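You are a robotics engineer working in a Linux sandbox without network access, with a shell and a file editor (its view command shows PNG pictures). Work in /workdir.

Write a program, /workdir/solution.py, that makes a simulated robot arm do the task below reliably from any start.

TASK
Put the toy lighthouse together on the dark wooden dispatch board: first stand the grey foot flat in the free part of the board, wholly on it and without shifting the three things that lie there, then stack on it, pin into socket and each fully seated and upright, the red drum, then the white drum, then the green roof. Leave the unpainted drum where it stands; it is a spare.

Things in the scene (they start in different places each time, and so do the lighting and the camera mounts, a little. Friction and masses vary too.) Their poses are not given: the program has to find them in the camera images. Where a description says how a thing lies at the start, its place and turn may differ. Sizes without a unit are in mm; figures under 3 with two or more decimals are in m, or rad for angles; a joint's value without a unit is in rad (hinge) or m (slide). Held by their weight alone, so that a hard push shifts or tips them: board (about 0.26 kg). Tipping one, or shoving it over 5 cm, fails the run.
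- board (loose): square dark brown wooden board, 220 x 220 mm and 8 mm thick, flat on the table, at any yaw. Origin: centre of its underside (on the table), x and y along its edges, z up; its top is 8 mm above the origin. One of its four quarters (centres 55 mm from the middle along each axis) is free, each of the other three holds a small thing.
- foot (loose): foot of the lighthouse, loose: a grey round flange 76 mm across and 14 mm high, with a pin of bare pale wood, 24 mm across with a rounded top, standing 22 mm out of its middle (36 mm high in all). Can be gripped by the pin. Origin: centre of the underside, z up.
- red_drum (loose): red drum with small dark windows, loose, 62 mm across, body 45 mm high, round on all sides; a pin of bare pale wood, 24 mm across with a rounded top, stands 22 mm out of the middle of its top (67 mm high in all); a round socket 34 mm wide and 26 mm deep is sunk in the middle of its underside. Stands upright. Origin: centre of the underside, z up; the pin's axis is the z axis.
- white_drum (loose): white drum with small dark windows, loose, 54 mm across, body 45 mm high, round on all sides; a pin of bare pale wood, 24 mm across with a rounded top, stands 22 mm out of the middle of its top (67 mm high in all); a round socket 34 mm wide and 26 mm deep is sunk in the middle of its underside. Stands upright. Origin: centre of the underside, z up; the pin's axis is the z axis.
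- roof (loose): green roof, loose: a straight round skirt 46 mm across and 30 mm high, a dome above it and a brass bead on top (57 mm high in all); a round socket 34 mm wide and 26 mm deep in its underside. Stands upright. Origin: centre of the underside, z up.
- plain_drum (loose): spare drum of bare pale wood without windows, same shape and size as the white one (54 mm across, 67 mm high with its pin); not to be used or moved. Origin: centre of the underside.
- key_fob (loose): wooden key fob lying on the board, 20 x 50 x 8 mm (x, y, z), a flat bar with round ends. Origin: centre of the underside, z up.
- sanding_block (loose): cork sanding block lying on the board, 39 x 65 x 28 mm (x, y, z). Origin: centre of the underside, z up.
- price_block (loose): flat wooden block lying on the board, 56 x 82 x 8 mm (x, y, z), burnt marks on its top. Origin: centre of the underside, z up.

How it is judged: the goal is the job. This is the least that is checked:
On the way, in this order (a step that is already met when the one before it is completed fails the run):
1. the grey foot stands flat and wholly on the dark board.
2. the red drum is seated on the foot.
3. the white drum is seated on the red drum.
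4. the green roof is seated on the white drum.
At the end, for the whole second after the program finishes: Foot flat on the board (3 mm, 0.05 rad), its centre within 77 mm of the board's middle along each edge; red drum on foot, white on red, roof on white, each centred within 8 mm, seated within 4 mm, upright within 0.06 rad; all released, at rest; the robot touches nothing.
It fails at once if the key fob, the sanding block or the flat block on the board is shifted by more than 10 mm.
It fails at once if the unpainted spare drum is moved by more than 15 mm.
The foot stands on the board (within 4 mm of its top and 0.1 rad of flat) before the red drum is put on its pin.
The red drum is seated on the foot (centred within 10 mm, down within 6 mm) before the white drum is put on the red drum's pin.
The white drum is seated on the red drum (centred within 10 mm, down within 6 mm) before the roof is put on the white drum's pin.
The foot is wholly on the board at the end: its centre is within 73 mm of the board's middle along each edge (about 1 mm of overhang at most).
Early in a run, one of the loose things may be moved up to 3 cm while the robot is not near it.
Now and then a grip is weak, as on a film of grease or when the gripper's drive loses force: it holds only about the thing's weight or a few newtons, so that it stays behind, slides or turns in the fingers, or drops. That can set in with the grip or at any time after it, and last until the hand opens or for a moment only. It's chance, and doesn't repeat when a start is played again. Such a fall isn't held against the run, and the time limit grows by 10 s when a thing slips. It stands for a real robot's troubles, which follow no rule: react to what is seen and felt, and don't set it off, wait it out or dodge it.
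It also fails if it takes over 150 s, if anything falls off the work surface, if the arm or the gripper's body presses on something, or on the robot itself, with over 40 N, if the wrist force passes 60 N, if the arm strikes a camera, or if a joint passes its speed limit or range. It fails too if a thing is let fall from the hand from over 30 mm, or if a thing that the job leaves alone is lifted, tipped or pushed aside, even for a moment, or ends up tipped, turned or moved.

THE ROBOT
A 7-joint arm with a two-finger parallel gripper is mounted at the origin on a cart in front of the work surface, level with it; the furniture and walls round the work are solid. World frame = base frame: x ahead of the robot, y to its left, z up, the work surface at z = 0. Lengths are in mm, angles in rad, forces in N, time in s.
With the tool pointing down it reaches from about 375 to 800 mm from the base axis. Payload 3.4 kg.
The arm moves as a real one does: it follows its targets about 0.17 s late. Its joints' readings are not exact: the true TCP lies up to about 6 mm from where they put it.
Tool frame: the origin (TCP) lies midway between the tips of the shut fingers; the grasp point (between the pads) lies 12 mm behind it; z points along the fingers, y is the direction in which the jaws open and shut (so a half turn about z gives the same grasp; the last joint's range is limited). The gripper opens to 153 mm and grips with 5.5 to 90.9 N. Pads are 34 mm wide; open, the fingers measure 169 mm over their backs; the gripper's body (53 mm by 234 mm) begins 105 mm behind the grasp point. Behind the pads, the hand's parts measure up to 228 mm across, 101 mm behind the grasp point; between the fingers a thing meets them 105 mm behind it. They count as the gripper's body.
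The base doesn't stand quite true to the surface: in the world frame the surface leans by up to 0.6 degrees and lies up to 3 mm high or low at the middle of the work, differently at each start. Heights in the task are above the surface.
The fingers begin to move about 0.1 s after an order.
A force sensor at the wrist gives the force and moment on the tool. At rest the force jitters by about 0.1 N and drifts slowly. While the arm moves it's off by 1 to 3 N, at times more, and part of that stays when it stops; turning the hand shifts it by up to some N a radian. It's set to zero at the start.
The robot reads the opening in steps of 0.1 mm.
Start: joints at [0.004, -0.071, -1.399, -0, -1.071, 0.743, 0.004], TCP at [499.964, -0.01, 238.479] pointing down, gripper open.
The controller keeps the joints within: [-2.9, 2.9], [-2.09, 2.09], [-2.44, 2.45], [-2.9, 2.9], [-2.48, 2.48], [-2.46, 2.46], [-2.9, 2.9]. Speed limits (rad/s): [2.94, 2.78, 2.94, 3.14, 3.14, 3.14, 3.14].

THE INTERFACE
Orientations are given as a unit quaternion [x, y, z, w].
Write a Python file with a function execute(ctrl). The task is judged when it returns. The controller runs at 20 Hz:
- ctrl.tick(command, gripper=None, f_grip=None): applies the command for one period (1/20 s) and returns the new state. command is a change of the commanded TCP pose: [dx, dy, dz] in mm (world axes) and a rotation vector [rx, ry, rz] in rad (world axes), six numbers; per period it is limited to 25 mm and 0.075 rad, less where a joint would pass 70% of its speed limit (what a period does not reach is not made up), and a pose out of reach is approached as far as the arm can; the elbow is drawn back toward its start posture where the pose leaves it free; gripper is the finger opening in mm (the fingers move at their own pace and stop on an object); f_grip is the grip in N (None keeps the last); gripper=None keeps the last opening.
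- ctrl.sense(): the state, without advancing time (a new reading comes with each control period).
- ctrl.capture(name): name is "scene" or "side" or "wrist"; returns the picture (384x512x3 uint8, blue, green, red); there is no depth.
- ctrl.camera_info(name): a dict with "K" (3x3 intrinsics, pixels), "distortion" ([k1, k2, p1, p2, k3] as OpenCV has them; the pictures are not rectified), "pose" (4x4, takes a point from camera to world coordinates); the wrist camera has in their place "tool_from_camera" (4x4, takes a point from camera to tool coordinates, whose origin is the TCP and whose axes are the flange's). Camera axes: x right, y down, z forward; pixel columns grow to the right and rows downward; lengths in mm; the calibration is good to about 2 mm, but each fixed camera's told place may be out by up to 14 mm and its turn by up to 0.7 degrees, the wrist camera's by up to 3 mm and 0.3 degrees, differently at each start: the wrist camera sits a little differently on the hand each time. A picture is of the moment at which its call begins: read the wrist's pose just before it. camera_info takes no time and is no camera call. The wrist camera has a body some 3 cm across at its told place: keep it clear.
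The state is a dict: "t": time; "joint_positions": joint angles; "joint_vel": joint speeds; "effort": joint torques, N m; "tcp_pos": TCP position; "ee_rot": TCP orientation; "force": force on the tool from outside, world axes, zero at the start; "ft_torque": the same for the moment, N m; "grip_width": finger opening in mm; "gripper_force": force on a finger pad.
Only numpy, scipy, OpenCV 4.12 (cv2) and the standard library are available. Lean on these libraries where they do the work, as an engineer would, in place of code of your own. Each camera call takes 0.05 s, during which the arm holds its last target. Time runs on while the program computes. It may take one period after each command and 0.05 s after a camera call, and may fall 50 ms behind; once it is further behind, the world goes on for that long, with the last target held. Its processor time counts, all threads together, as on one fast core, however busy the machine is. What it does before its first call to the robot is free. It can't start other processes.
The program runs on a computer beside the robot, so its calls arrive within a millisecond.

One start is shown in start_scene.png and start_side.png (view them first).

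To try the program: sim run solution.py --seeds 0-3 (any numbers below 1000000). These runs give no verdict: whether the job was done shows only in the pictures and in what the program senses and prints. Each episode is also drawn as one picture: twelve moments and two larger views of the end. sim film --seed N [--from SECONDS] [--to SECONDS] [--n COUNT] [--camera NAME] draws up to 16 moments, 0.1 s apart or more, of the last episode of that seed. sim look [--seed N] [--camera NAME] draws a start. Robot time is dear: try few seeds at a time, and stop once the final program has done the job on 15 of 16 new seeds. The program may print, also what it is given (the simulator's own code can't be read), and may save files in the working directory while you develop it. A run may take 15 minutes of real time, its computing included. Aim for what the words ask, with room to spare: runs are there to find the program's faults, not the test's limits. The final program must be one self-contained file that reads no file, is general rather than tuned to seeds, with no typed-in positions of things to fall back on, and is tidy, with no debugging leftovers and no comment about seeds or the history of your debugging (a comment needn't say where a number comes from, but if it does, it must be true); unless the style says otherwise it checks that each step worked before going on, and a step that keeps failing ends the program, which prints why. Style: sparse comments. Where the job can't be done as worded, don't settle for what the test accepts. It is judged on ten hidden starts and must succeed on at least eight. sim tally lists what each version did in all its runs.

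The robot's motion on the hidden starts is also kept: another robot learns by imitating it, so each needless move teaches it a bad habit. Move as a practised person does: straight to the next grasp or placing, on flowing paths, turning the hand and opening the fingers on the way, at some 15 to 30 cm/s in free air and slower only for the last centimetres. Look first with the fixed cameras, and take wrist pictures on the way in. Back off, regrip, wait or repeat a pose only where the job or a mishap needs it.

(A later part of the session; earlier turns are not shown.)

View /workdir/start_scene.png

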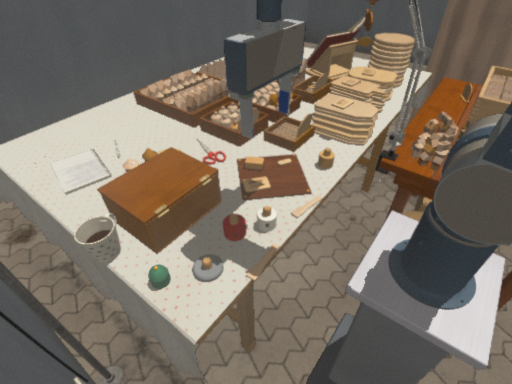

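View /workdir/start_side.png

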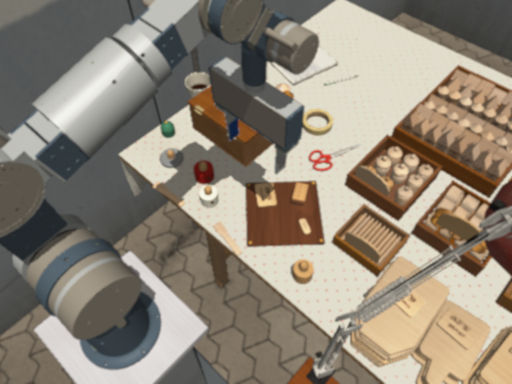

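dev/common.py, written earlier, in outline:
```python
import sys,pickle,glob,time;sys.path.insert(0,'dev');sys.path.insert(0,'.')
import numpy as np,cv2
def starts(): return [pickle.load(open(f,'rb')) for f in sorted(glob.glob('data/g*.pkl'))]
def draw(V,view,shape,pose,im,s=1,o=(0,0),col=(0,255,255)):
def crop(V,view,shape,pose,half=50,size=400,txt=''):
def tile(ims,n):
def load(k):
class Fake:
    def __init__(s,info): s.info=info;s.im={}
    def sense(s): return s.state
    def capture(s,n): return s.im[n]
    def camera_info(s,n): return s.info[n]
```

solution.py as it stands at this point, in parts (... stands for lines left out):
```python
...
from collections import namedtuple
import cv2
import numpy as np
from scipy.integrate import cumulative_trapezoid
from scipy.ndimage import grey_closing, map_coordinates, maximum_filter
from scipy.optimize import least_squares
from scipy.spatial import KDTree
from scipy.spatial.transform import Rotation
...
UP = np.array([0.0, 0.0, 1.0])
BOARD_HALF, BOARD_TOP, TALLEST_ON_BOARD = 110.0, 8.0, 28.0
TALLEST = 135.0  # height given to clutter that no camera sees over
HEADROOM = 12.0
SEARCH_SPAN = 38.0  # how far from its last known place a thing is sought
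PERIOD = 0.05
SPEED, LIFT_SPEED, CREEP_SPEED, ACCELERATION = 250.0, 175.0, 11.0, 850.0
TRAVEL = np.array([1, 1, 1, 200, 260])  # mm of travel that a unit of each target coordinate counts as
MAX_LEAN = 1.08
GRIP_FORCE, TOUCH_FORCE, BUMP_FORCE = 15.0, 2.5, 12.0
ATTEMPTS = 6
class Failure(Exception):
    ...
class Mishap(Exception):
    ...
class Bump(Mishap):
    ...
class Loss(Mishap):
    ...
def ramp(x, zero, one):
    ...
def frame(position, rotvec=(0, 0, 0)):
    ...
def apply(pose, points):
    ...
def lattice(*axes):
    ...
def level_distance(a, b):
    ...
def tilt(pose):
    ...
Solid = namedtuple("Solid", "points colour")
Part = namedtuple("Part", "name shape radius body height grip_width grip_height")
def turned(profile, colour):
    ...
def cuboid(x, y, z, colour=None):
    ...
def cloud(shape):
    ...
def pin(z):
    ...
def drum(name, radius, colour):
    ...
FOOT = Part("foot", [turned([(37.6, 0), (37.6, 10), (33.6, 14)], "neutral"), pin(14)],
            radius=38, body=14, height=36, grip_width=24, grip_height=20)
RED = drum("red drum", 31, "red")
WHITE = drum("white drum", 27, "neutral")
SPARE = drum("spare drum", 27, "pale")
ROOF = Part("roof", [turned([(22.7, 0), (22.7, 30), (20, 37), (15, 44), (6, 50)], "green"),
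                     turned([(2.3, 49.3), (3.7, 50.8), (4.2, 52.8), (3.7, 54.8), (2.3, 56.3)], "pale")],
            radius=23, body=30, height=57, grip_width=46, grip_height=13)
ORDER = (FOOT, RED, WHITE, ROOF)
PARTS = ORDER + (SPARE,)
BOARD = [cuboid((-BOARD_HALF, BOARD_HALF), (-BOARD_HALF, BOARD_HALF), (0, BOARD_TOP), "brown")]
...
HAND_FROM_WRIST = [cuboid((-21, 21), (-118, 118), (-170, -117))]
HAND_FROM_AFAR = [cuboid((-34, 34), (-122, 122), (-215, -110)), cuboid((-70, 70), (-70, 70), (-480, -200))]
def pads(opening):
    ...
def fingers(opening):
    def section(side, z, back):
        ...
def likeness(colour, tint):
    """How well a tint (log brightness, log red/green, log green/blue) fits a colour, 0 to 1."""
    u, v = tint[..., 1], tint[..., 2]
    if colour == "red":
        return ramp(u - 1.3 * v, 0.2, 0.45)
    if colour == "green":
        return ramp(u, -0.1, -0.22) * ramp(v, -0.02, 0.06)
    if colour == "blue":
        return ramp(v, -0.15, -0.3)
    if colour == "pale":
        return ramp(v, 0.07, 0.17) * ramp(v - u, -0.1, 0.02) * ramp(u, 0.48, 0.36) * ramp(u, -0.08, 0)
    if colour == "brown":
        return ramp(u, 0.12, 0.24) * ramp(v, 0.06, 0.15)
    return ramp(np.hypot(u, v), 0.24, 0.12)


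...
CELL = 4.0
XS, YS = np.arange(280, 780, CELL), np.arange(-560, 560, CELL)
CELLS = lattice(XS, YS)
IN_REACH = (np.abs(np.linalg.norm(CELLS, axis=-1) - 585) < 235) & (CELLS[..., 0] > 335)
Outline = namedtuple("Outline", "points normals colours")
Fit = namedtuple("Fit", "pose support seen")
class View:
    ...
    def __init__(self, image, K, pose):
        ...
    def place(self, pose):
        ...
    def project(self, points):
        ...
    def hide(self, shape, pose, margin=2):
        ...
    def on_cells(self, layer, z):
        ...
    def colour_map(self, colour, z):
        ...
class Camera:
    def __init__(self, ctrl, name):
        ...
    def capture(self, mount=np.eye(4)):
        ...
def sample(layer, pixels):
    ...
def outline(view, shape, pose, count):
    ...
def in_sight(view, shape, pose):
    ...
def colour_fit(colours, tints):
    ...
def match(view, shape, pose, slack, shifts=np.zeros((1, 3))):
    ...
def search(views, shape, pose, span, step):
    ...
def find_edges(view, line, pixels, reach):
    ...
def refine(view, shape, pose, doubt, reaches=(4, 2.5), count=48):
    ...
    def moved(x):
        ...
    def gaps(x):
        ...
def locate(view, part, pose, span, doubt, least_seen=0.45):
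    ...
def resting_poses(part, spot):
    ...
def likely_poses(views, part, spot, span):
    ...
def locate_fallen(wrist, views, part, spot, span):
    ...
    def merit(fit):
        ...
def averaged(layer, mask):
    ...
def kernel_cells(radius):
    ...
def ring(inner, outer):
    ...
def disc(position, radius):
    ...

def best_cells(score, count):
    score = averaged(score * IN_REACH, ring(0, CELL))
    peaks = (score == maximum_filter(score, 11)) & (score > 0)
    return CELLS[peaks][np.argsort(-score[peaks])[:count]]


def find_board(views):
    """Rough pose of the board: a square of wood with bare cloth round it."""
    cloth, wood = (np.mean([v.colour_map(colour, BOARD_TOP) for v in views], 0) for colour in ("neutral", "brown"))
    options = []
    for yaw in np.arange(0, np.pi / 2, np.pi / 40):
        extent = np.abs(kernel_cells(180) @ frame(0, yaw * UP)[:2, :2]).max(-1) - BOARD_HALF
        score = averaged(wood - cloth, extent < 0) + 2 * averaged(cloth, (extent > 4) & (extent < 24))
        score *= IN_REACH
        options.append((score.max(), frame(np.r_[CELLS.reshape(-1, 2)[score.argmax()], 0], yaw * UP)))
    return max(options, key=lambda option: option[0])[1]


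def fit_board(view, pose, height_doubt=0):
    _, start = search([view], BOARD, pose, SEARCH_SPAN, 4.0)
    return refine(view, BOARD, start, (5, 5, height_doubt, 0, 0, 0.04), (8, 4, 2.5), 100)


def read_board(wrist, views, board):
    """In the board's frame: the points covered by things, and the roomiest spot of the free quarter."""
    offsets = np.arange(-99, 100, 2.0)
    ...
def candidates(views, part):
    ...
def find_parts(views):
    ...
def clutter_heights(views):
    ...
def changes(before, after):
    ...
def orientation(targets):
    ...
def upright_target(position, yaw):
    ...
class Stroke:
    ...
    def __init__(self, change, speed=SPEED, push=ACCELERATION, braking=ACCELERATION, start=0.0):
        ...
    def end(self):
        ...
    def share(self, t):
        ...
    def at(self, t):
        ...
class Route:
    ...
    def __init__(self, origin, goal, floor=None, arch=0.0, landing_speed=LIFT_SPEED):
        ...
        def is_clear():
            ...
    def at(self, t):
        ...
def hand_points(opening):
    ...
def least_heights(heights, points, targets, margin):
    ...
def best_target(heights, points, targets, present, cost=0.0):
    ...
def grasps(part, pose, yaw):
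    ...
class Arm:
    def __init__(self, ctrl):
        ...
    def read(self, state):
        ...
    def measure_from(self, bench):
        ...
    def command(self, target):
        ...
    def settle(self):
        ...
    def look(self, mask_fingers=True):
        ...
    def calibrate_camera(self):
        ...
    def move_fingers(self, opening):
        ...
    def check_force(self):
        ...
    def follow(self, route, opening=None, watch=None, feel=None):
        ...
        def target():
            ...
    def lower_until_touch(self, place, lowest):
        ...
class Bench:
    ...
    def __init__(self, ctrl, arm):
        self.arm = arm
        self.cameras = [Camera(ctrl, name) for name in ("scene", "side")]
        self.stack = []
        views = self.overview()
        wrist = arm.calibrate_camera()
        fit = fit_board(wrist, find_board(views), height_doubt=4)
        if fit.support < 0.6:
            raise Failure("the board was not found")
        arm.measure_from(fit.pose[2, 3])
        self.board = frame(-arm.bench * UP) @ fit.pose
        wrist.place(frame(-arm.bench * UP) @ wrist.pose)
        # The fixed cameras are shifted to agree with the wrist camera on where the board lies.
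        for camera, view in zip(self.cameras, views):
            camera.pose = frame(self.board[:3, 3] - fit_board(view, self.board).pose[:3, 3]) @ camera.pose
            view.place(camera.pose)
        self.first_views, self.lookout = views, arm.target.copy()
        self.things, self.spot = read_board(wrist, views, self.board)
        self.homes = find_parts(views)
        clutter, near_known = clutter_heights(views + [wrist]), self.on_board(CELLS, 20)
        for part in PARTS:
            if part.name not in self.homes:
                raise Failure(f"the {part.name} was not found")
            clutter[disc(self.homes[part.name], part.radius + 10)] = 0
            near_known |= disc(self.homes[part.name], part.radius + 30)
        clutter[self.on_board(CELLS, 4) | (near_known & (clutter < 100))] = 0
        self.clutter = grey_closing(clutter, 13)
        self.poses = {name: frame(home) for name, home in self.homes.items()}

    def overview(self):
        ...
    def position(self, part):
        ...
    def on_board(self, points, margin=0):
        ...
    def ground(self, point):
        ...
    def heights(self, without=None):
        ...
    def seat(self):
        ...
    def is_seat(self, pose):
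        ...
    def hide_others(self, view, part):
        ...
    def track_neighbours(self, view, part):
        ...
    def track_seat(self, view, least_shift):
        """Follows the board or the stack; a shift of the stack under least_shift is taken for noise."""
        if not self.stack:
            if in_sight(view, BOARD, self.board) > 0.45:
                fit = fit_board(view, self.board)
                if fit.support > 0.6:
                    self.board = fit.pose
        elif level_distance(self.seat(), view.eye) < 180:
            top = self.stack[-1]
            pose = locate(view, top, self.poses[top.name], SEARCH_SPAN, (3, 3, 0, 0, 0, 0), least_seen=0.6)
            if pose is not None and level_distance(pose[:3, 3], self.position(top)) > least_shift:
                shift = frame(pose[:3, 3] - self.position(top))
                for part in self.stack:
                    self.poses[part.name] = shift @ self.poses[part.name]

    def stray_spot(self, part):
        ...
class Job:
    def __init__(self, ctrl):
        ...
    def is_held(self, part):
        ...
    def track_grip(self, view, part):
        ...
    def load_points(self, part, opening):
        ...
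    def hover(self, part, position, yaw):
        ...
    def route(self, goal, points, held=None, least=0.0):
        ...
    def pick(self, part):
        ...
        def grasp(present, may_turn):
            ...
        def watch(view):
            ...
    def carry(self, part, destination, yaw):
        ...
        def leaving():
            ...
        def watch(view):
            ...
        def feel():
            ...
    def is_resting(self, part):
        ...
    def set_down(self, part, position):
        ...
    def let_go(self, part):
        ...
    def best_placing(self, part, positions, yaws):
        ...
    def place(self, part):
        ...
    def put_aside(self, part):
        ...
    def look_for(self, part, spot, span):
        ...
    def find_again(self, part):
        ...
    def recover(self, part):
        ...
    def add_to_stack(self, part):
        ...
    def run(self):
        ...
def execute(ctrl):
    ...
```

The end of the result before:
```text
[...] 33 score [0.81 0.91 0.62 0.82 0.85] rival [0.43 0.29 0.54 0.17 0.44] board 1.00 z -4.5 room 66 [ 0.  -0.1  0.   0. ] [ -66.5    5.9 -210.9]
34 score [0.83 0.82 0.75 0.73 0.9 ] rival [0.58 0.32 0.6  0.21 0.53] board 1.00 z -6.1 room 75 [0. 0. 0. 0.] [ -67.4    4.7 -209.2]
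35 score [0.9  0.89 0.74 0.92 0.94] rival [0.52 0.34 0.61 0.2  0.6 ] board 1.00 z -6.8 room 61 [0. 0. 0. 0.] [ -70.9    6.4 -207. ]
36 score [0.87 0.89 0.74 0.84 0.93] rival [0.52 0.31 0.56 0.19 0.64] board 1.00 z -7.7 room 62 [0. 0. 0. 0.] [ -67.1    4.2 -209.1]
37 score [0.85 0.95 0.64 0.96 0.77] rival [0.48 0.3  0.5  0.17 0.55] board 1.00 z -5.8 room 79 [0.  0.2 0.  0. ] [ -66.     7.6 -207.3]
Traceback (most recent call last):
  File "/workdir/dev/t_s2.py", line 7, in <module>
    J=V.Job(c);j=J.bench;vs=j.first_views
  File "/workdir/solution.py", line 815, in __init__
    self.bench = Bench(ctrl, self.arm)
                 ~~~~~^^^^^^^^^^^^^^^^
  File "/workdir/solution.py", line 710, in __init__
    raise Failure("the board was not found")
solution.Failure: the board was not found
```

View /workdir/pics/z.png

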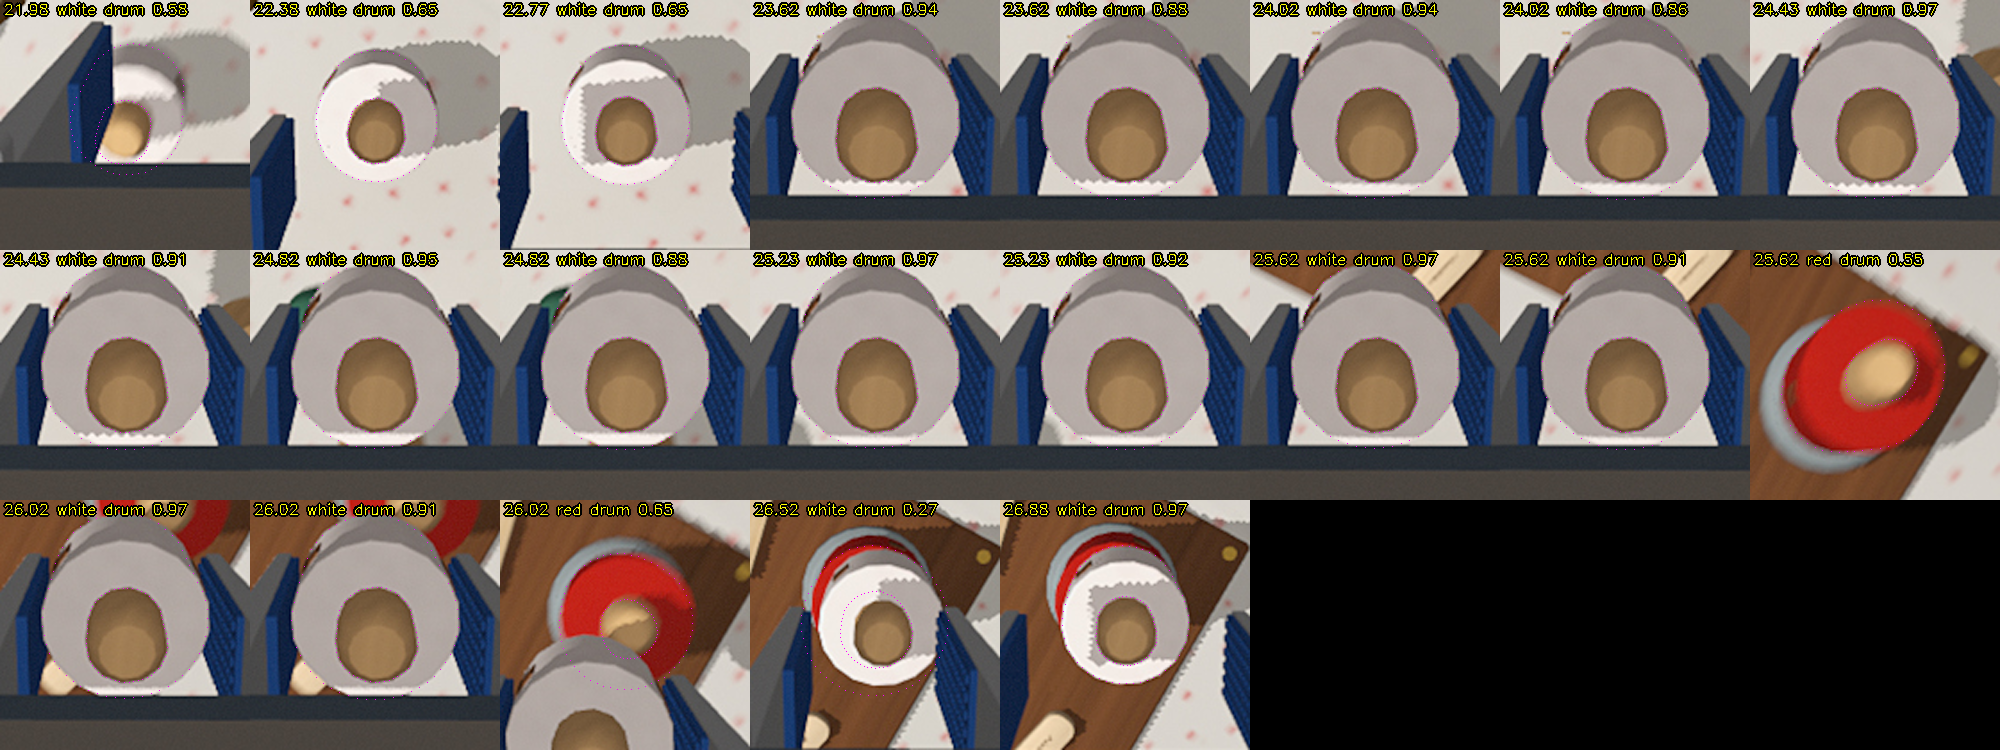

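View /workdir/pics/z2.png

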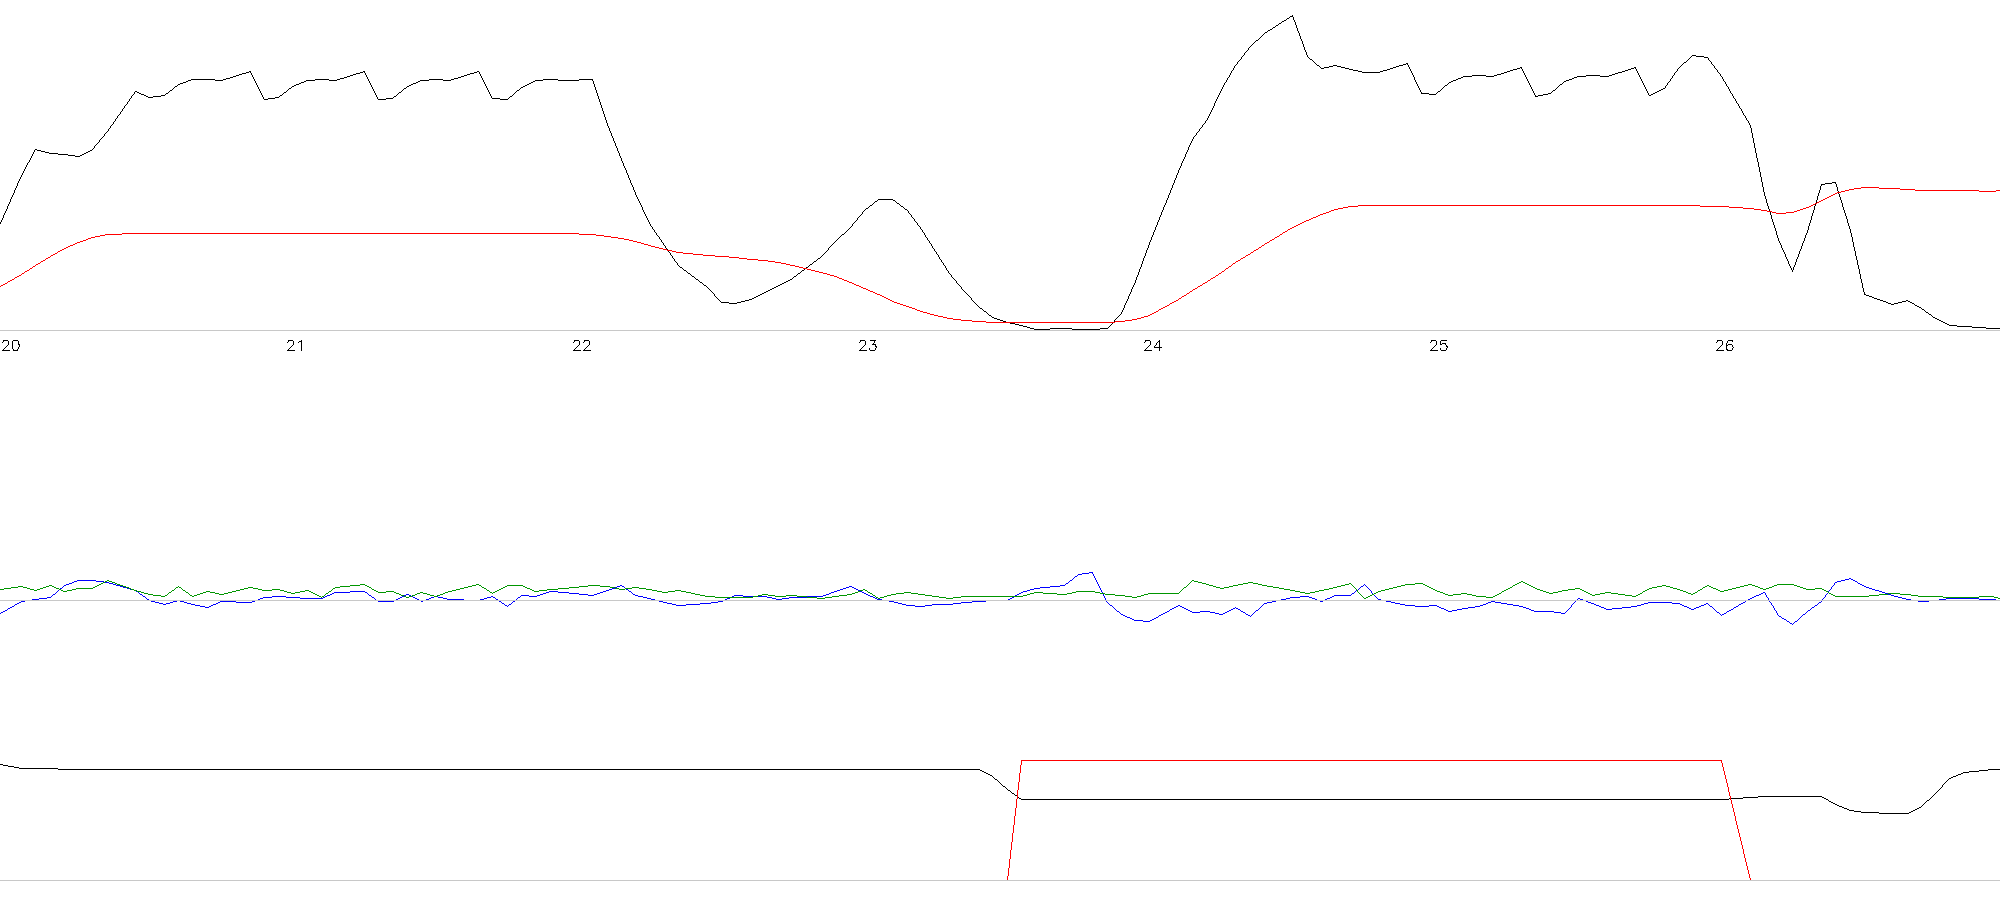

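```bash
cd /workdir; cat > dev/t_b.py <<'E'
from common import *
import solution as V
ims=[]
for k,d in enumerate(starts()):
    c=Fake({n:d[n][1] for n in('scene','side','wrist')});c.im={n:d[n][0] for n in c.info};c.state=d['state']
    a=V.Arm(c);w=a.calibrate_camera();vs=[V.Camera(c,n).capture() for n in('scene','side')]
    for v in vs: v.hide(V.HAND_FROM_AFAR+V.fingers(a.width),a.pose,5)
    b=V.find_board(vs);f=V.fit_board(w,b,4)
    dy=(np.arctan2(f.pose[1,0],f.pose[0,0])-np.arctan2(b[1,0],b[0,0]))
    print(k,f.pose[:2,3]-b[:2,3],'%.3f %.2f'%(dy,f.support),[('%.2f'%g.support,(g.pose[:2,3]-f.pose[:2,3]).round()) for g in [V.fit_board(v,f.pose) for v in vs]])
    if f.support<.9:
        for v in vs+[w]: im=v.image.copy();draw(V,v,V.BOARD,b,im);draw(V,v,V.BOARD,f.pose,im,col=(255,0,255));ims.append(im)
cv2.imwrite('pics/z.png',tile(ims,3))
E
python3 dev/t_b.py
```

View /workdir/pics/z.png

```text
0 [-4.41 -6.46] -0.004 1.00 [('0.60', array([14.,  4.])), ('0.57', array([ 7., -8.]))]
1 [8.62 1.49] 0.032 0.99 [('0.66', array([ -0., -13.])), ('0.68', array([-2.,  5.]))]
2 [ -3.92 -27.62] 0.030 1.00 [('0.61', array([-2., 17.])), ('0.96', array([25., 18.]))]
3 [-8.51 -3.82] -0.031 1.00 [('0.97', array([16., -3.])), ('0.97', array([16., -3.]))]
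4 [-6.75 -3.18] -0.009 0.99 [('0.93', array([23., -9.])), ('0.99', array([9., 9.]))]
5 [-4.21  3.33] -0.033 0.99 [('0.96', array([11., -8.])), ('0.78', array([ 2., -0.]))]
6 [-22.66  -4.19] 0.003 0.99 [('0.99', array([28., -6.])), ('0.97', array([24., 12.]))]
7 [ 5.35 -8.61] 0.008 0.99 [('0.66', array([-4.,  3.])), ('1.00', array([ 6., 14.]))]
8 [-9.27 13.84] 0.007 0.99 [('0.92', array([ 27., -16.])), ('0.89', array([  8., -16.]))]
9 [ 8.2 -9.6] 0.020 0.99 [('0.80', array([0., 2.])), ('0.60', array([-3., 16.]))]
10 [ -2.06 -10.73] 0.055 0.99 [('0.93', array([11., -2.])), ('0.77', array([ 6., 23.]))]
11 [-5.39 -7.57] -0.050 0.99 [('0.96', array([ 3., -5.])), ('0.72', array([21., 11.]))]
12 [-3.66 -3.1 ] 0.030 1.00 [('0.93', array([10., -9.])), ('0.85', array([ 2., 13.]))]
13 [1.86 2.22] -0.003 0.97 [('0.80', array([ 5., -8.])), ('0.84', array([0., 3.]))]
14 [ 0.68 -7.3 ] -0.013 0.99 [('0.85', array([ 9., 11.])), ('0.89', array([9., 1.]))]
15 [ 9.51 -6.69] 0.051 1.00 [('0.56', array([-3., -3.])), ('0.78', array([4., 4.]))]
16 [ 4.12 17.11] -0.012 0.99 [('0.70', array([4., 1.])), ('0.95', array([  3., -19.]))]
17 [-7.72 -3.9 ] 0.030 1.00 [('0.92', array([20.,  6.])), ('0.98', array([ 9., -5.]))]
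18 [  5.51 -10.37] -0.013 0.99 [('0.98', array([  7., -12.])), ('0.96', array([-1., 23.]))]
19 [-7.04  8.96] 0.037 1.00 [('0.99', array([ 18., -20.])), ('0.55', array([-1., -1.]))]
20 [ 4.69 -1.46] 0.008 0.99 [('0.97', array([12., -5.])), ('0.80', array([-7.,  4.]))]
21 [-5.21 -3.27] -0.012 1.00 [('0.90', array([18., -6.])), ('0.68', array([3., 6.]))]
22 [-12.17  16.3 ] -0.029 1.00 [('0.86', array([ 17., -18.])), ('0.63', array([  9., -12.]))]
23 [-7.67  4.33] 0.011 0.89 [('0.95', array([ 18., -15.])), ('0.80', array([ 7., -2.]))]
24 [1.32 4.07] 0.005 0.95 [('0.96', array([ -1., -12.])), ('0.98', array([29.,  9.]))]
25 [ -1.83 -15.47] -0.036 0.99 [('0.95', array([ 3., 16.])), ('0.92', array([ 8., 13.]))]
26 [-3.03  8.11] 0.016 1.00 [('0.89', array([ 1., -4.])), ('0.88', array([ 16., -14.]))]
27 [-9.45  5.4 ] 0.006 0.99 [('0.98', array([ 4., -7.])), ('0.98', array([27., -2.]))]
28 [-10.57   9.8 ] -0.040 0.98 [('1.00', array([ 23., -13.])), ('0.99', array([ 14., -12.]))]
29 [-5.86 -2.53] -0.010 0.99 [('0.92', array([11., -3.])), ('0.97', array([9., 7.]))]
30 [-1.55 -8.32] 0.028 1.00 [('0.96', array([9., 6.])), ('1.00', array([9., 9.]))]
31 [-15.19  15.24] -0.023 0.99 [('0.87', array([ 23., -27.])), ('0.91', array([20., -7.]))]
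32 [-6.92 -0.86] 0.003 1.00 [('0.98', array([ 5., -3.])), ('0.99', array([16.,  2.]))]
33 [ 8.5  -0.84] -0.022 1.00 [('0.76', array([-10.,  -1.])), ('0.91', array([13.,  3.]))]
34 [-18.74  -0.53] 0.019 1.00 [('0.74', array([-3.,  1.])), ('0.94', array([27., -1.]))]
35 [-0.3  -0.56] 0.039 1.00 [('0.92', array([  5., -16.])), ('0.98', array([14., 20.]))]
36 [1.08 4.94] 0.010 1.00 [('0.99', array([ 14., -19.])), ('0.55', array([-4.,  2.]))]
37 [  2.23 -13.52] -0.038 1.00 [('0.83', array([-3.,  4.])), ('0.99', array([15., 13.]))]
38 [-2.78 15.06] 0.163 0.10 [('0.51', array([-1.,  1.])), ('0.88', array([ 20., -29.]))]
39 [-4.84  2.28] -0.013 1.00 [('0.95', array([  4., -12.])), ('0.86', array([17., -3.]))]
40 [ -2.91 -13.43] -0.006 1.00 [('1.00', array([16.,  6.])), ('0.52', array([-18.,   8.]))]
41 [-7.09  9.02] 0.032 1.00 [('0.67', array([ 18., -21.])), ('0.94', array([12.,  2.]))]
42 [-8.08 -4.85] 0.029 1.00 [('0.99', array([15.,  2.])), ('0.99', array([11.,  5.]))]
43 [6.02 2.19] -0.013 0.99 [('0.95', array([-2., -9.])), ('0.97', array([ 7., -2.]))]
44 [ 6.66 -7.35] 0.024 0.60 [('0.82', array([1., 5.])), ('0.80', array([2., 2.]))]
45 [-7.67 11.37] -0.003 1.00 [('0.95', array([ 16., -24.])), ('0.98', array([-5., -5.]))]
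46 [3.91 7.73] -0.015 0.99 [('0.77', array([-0.,  0.])), ('0.66', array([  8., -10.]))]
47 [-1.86 -8.87] 0.001 0.99 [('0.54', array([ 9., 11.])), ('0.92', array([9., 1.]))]
48 [-0.15  0.74] 0.048 0.98 [('1.00', array([  7., -12.])), ('0.91', array([-3., 14.]))]
49 [-16.36  -1.27] 0.008 1.00 [('0.92', array([22.,  3.])), ('0.77', array([  0., -15.]))]
50 [ 4.63 -3.85] 0.033 0.98 [('0.70', array([-5., -3.])), ('0.82', array([16.,  1.]))]
51 [-17.96 -18.42] -0.000 0.51 [('0.95', array([25., 13.])), ('0.94', array([24., 13.]))]
52 [-12.37  -4.32] -0.017 0.99 [('1.00', array([21., -7.])), ('0.96', array([20., 11.]))]
53 [10.03 -4.29] 0.003 1.00 [('0.67', array([-6., -1.])), ('0.90', array([10., -4.]))]
54 [11.37  0.14] 0.006 1.00 [('0.88', array([-3., -8.])), ('0.89', array([-2.,  1.]))]
55 [-3.4   0.94] -0.000 0.99 [('0.87', array([16., -3.])), ('0.76', array([ 2., -4.]))]
```

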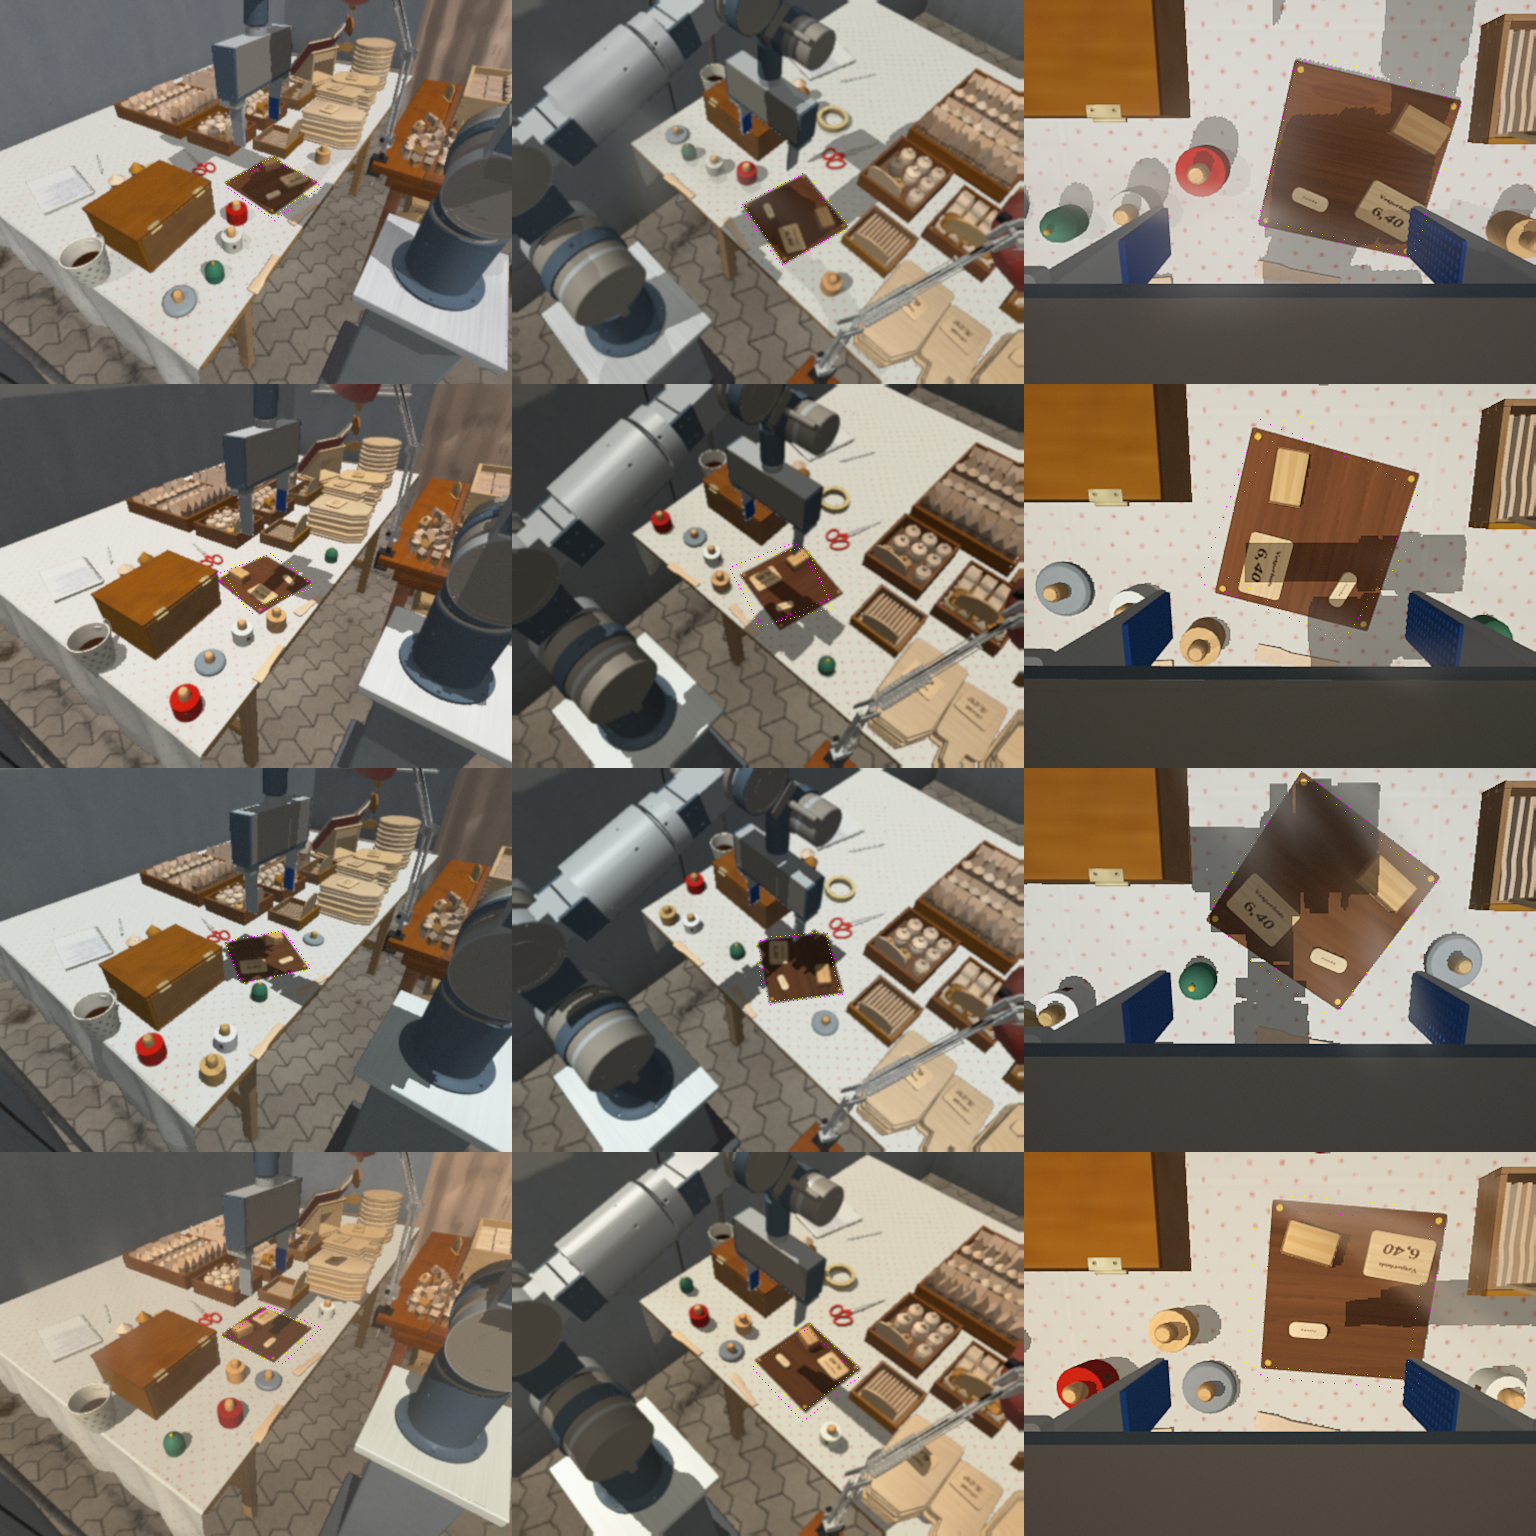

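```bash
cd /workdir; python3 - <<'E'
s=open('solution.py').read()
def rep(a,b):
    global s
    assert s.count(a)==1,a
    s=s.replace(a,b)
rep("ramp(u - 1.3 * v, 0.2, 0.45)","ramp(u - 1.3 * v, 0.15, 0.35)")
rep("ramp(u, -0.1, -0.22) * ramp(v, -0.02, 0.06)","ramp(u, -0.02, -0.1) * ramp(v - u, 0.08, 0.2) * ramp(v, -0.06, 0)")
rep("ramp(u, 0.12, 0.24) * ramp(v, 0.06, 0.15)","ramp(u + v, 0.06, 0.22)")
rep('''def fit_board(view, pose, height_doubt=0):
    _, start = search([view], BOARD, pose, SEARCH_SPAN, 4.0)
''','''def fit_board(view, pose, turns=(0,), height_doubt=0):
    _, start = max((search([view], BOARD, pose @ frame(0, turn * UP), SEARCH_SPAN, 4.0) for turn in turns),
                   key=lambda option: option[0])
''')
rep("fit_board(wrist, find_board(views), height_doubt=4)\n        if fit.support < 0.6:","fit_board(wrist, find_board(views[1:]), np.linspace(-0.2, 0.2, 9), height_doubt=4)\n        if fit.support < 0.45:")
rep("fit = fit_board(view, self.board)\n                if fit.support > 0.6:","fit = fit_board(view, self.board, (0, -0.07, 0.07))\n                if fit.support > 0.5:")
rep("find_board(views[1:])","find_board(views[1])")
rep('''def find_board(views):''','''def find_board(view):''')
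rep('''    cloth, wood = (np.mean([v.colour_map(colour, BOARD_TOP) for v in views], 0) for colour in ("neutral", "brown"))''','''    cloth, wood = view.colour_map("neutral", BOARD_TOP), view.colour_map("brown", BOARD_TOP)''')
open('solution.py','w').write(s)
E
cat > dev/t_b.py <<'E'
from common import *
import solution as V
ims=[]
for k,d in enumerate(starts()):
    c=Fake({n:d[n][1] for n in('scene','side','wrist')});c.im={n:d[n][0] for n in c.info};c.state=d['state']
    J=V.Job(c);j=J.bench;w=J.arm.look();vs=[w]+j.first_views
    b=V.find_board(vs[2]);f=V.fit_board(w,j.board)
    o=np.arange(-99,100,2.);P=V.lattice(o,o,[16])[:,:,0];A=[];B=[]
    for v in vs:
        px=v.project(V.apply(j.board,P));t=cv2.blur(V.sample(v.tint,px),(3,3));seen=V.sample(v.clear,px)
        A.append(V.ramp(t[...,1]/np.median(t[...,1]),.85,.55)*seen)
        h=np.arctan2(t[...,2],t[...,1]);B.append(V.ramp(h-np.median(h),.07,.22)*seen)
    def q(M):
        M=cv2.morphologyEx(M.astype('f4'),cv2.MORPH_OPEN,np.ones((5,5)))
        r=np.array([M[(abs(P[...,:2]-55*np.array(s))<36).all(-1)].mean() for s in((-1,-1),(-1,1),(1,-1),(1,1))]);return '%d %.2f %.2f'%(r.argmin(),*np.sort(r)[:2])
    C=[a*b for a,b in zip(A,B)];mix=lambda M:(3*M[0]+M[1]+M[2])/5
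    print(k,'%.2f'%f.support,'%4.0f'%V.level_distance(b[:3,3],j.board[:3,3]),'| red',q(mix(A)),'| hue',q(mix(B)),'| both',q(mix(C)),'| mean',q(np.mean(C,0)))
    ims.append(np.hstack([cv2.cvtColor((m*255).astype('u1'),8) for m in(mix(A),mix(C))]+[V.sample(w.image,w.project(V.apply(j.board,P)))]))
cv2.imwrite('pics/z.png',tile(ims,6))
E
python3 dev/t_b.py
```

View /workdir/pics/z.png

```text
0 1.00    4 | red 1 0.00 0.25 | hue 1 0.00 0.19 | both 1 0.00 0.18 | mean 1 0.00 0.20
1 0.99    5 | red 0 0.04 0.21 | hue 0 0.00 0.18 | both 0 0.00 0.16 | mean 0 0.00 0.17
2 1.00    0 | red 0 0.04 0.27 | hue 0 0.00 0.18 | both 0 0.00 0.18 | mean 0 0.00 0.19
3 1.00    3 | red 3 0.00 0.23 | hue 3 0.00 0.19 | both 3 0.00 0.19 | mean 3 0.00 0.20
4 1.00    1 | red 2 0.01 0.20 | hue 2 0.00 0.14 | both 2 0.00 0.14 | mean 2 0.00 0.13
5 0.99    5 | red 0 0.00 0.24 | hue 0 0.00 0.23 | both 0 0.00 0.22 | mean 0 0.00 0.24
6 1.00    1 | red 2 0.00 0.26 | hue 2 0.00 0.22 | both 2 0.00 0.22 | mean 2 0.00 0.24
7 0.99    4 | red 0 0.00 0.25 | hue 0 0.00 0.21 | both 0 0.00 0.20 | mean 0 0.00 0.22
8 1.00    3 | red 1 0.02 0.17 | hue 1 0.00 0.19 | both 1 0.00 0.12 | mean 1 0.00 0.11
9 0.99    5 | red 1 0.00 0.29 | hue 1 0.00 0.25 | both 1 0.00 0.24 | mean 1 0.00 0.27
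10 0.99    2 | red 1 0.00 0.24 | hue 1 0.00 0.23 | both 1 0.00 0.21 | mean 1 0.00 0.23
11 0.99    1 | red 0 0.00 0.25 | hue 0 0.00 0.17 | both 0 0.00 0.16 | mean 0 0.00 0.17
12 1.00    7 | red 0 0.00 0.21 | hue 0 0.00 0.15 | both 0 0.00 0.12 | mean 0 0.00 0.14
13 0.98    3 | red 2 0.00 0.25 | hue 2 0.00 0.18 | both 2 0.00 0.18 | mean 2 0.00 0.20
14 1.00    5 | red 1 0.00 0.23 | hue 1 0.00 0.18 | both 1 0.00 0.16 | mean 1 0.00 0.15
15 1.00    6 | red 0 0.04 0.29 | hue 0 0.00 0.23 | both 0 0.00 0.23 | mean 0 0.00 0.25
16 0.99    5 | red 2 0.02 0.23 | hue 2 0.00 0.19 | both 2 0.00 0.18 | mean 2 0.00 0.19
17 1.00    4 | red 3 0.00 0.27 | hue 3 0.00 0.23 | both 3 0.00 0.23 | mean 3 0.00 0.25
18 1.00    2 | red 1 0.01 0.27 | hue 1 0.00 0.25 | both 1 0.00 0.24 | mean 1 0.00 0.27
19 1.00    5 | red 0 0.00 0.25 | hue 0 0.00 0.21 | both 0 0.00 0.20 | mean 0 0.00 0.23
20 0.99    5 | red 0 0.01 0.26 | hue 0 0.00 0.18 | both 0 0.00 0.18 | mean 0 0.00 0.19
21 1.00    3 | red 3 0.00 0.28 | hue 3 0.00 0.24 | both 3 0.00 0.24 | mean 3 0.00 0.26
22 1.00    6 | red 3 0.00 0.26 | hue 3 0.00 0.23 | both 3 0.00 0.22 | mean 3 0.00 0.25
23 0.99    4 | red 2 0.00 0.23 | hue 2 0.01 0.20 | both 2 0.00 0.19 | mean 2 0.00 0.20
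24 1.00    1 | red 2 0.00 0.29 | hue 2 0.00 0.20 | both 2 0.00 0.20 | mean 2 0.00 0.21
25 1.00    2 | red 2 0.00 0.25 | hue 2 0.00 0.17 | both 2 0.00 0.17 | mean 2 0.00 0.18
26 1.00    1 | red 3 0.00 0.26 | hue 3 0.00 0.19 | both 3 0.00 0.19 | mean 3 0.00 0.21
27 0.99    3 | red 2 0.00 0.26 | hue 2 0.00 0.12 | both 2 0.00 0.12 | mean 2 0.00 0.12
28 0.98    2 | red 0 0.00 0.26 | hue 0 0.00 0.20 | both 0 0.00 0.20 | mean 0 0.00 0.22
29 0.99    3 | red 3 0.00 0.27 | hue 3 0.00 0.22 | both 3 0.00 0.22 | mean 3 0.00 0.24
30 1.00    4 | red 3 0.00 0.26 | hue 3 0.00 0.21 | both 3 0.00 0.21 | mean 3 0.00 0.22
31 1.00    5 | red 1 0.00 0.23 | hue 1 0.00 0.22 | both 1 0.00 0.21 | mean 1 0.00 0.22
32 1.00    3 | red 1 0.00 0.26 | hue 1 0.00 0.18 | both 1 0.00 0.18 | mean 1 0.00 0.20
33 1.00    6 | red 2 0.00 0.24 | hue 2 0.00 0.20 | both 2 0.00 0.20 | mean 2 0.00 0.22
34 1.00    4 | red 0 0.00 0.25 | hue 0 0.00 0.21 | both 0 0.00 0.20 | mean 0 0.00 0.22
35 1.00    4 | red 0 0.01 0.25 | hue 0 0.00 0.20 | both 0 0.00 0.19 | mean 0 0.00 0.21
36 1.00    5 | red 0 0.01 0.28 | hue 0 0.00 0.23 | both 0 0.00 0.22 | mean 0 0.00 0.24
37 1.00    3 | red 3 0.00 0.26 | hue 3 0.00 0.15 | both 3 0.00 0.15 | mean 3 0.00 0.16
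38 1.00    3 | red 0 0.01 0.28 | hue 0 0.00 0.20 | both 0 0.00 0.20 | mean 0 0.00 0.21
39 1.00    2 | red 0 0.00 0.26 | hue 0 0.00 0.18 | both 0 0.00 0.18 | mean 0 0.00 0.20
40 1.00    4 | red 1 0.12 0.23 | hue 1 0.00 0.16 | both 1 0.00 0.16 | mean 1 0.00 0.18
41 1.00    5 | red 0 0.00 0.32 | hue 0 0.00 0.09 | both 0 0.00 0.09 | mean 0 0.00 0.12
42 1.00    3 | red 1 0.00 0.24 | hue 1 0.00 0.22 | both 1 0.00 0.21 | mean 1 0.00 0.23
43 1.00    3 | red 1 0.00 0.23 | hue 1 0.00 0.21 | both 1 0.00 0.18 | mean 1 0.00 0.18
44 0.90    8 | red 0 0.20 0.20 | hue 2 0.00 0.19 | both 2 0.00 0.17 | mean 2 0.00 0.15
45 1.00    3 | red 3 0.00 0.25 | hue 3 0.00 0.20 | both 3 0.00 0.20 | mean 3 0.00 0.21
46 0.99    5 | red 0 0.00 0.25 | hue 0 0.00 0.21 | both 0 0.00 0.20 | mean 0 0.00 0.22
47 1.00    2 | red 0 0.02 0.26 | hue 0 0.00 0.20 | both 0 0.00 0.20 | mean 0 0.00 0.22
48 0.99    5 | red 1 0.00 0.27 | hue 1 0.00 0.22 | both 1 0.00 0.22 | mean 1 0.00 0.24
49 1.00    5 | red 3 0.00 0.27 | hue 3 0.00 0.22 | both 3 0.00 0.22 | mean 3 0.00 0.24
50 1.00    5 | red 1 0.00 0.29 | hue 1 0.00 0.22 | both 1 0.00 0.22 | mean 1 0.00 0.23
51 0.99    2 | red 1 0.02 0.22 | hue 1 0.00 0.19 | both 1 0.00 0.17 | mean 1 0.00 0.18
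52 0.99    4 | red 2 0.00 0.27 | hue 2 0.00 0.18 | both 2 0.00 0.18 | mean 2 0.00 0.18
53 1.00    4 | red 3 0.02 0.26 | hue 3 0.00 0.24 | both 3 0.00 0.22 | mean 3 0.00 0.24
54 1.00    5 | red 1 0.00 0.25 | hue 1 0.00 0.21 | both 1 0.00 0.20 | mean 1 0.00 0.22
55 1.00    5 | red 0 0.01 0.24 | hue 0 0.00 0.20 | both 0 0.00 0.20 | mean 0 0.00 0.21
```

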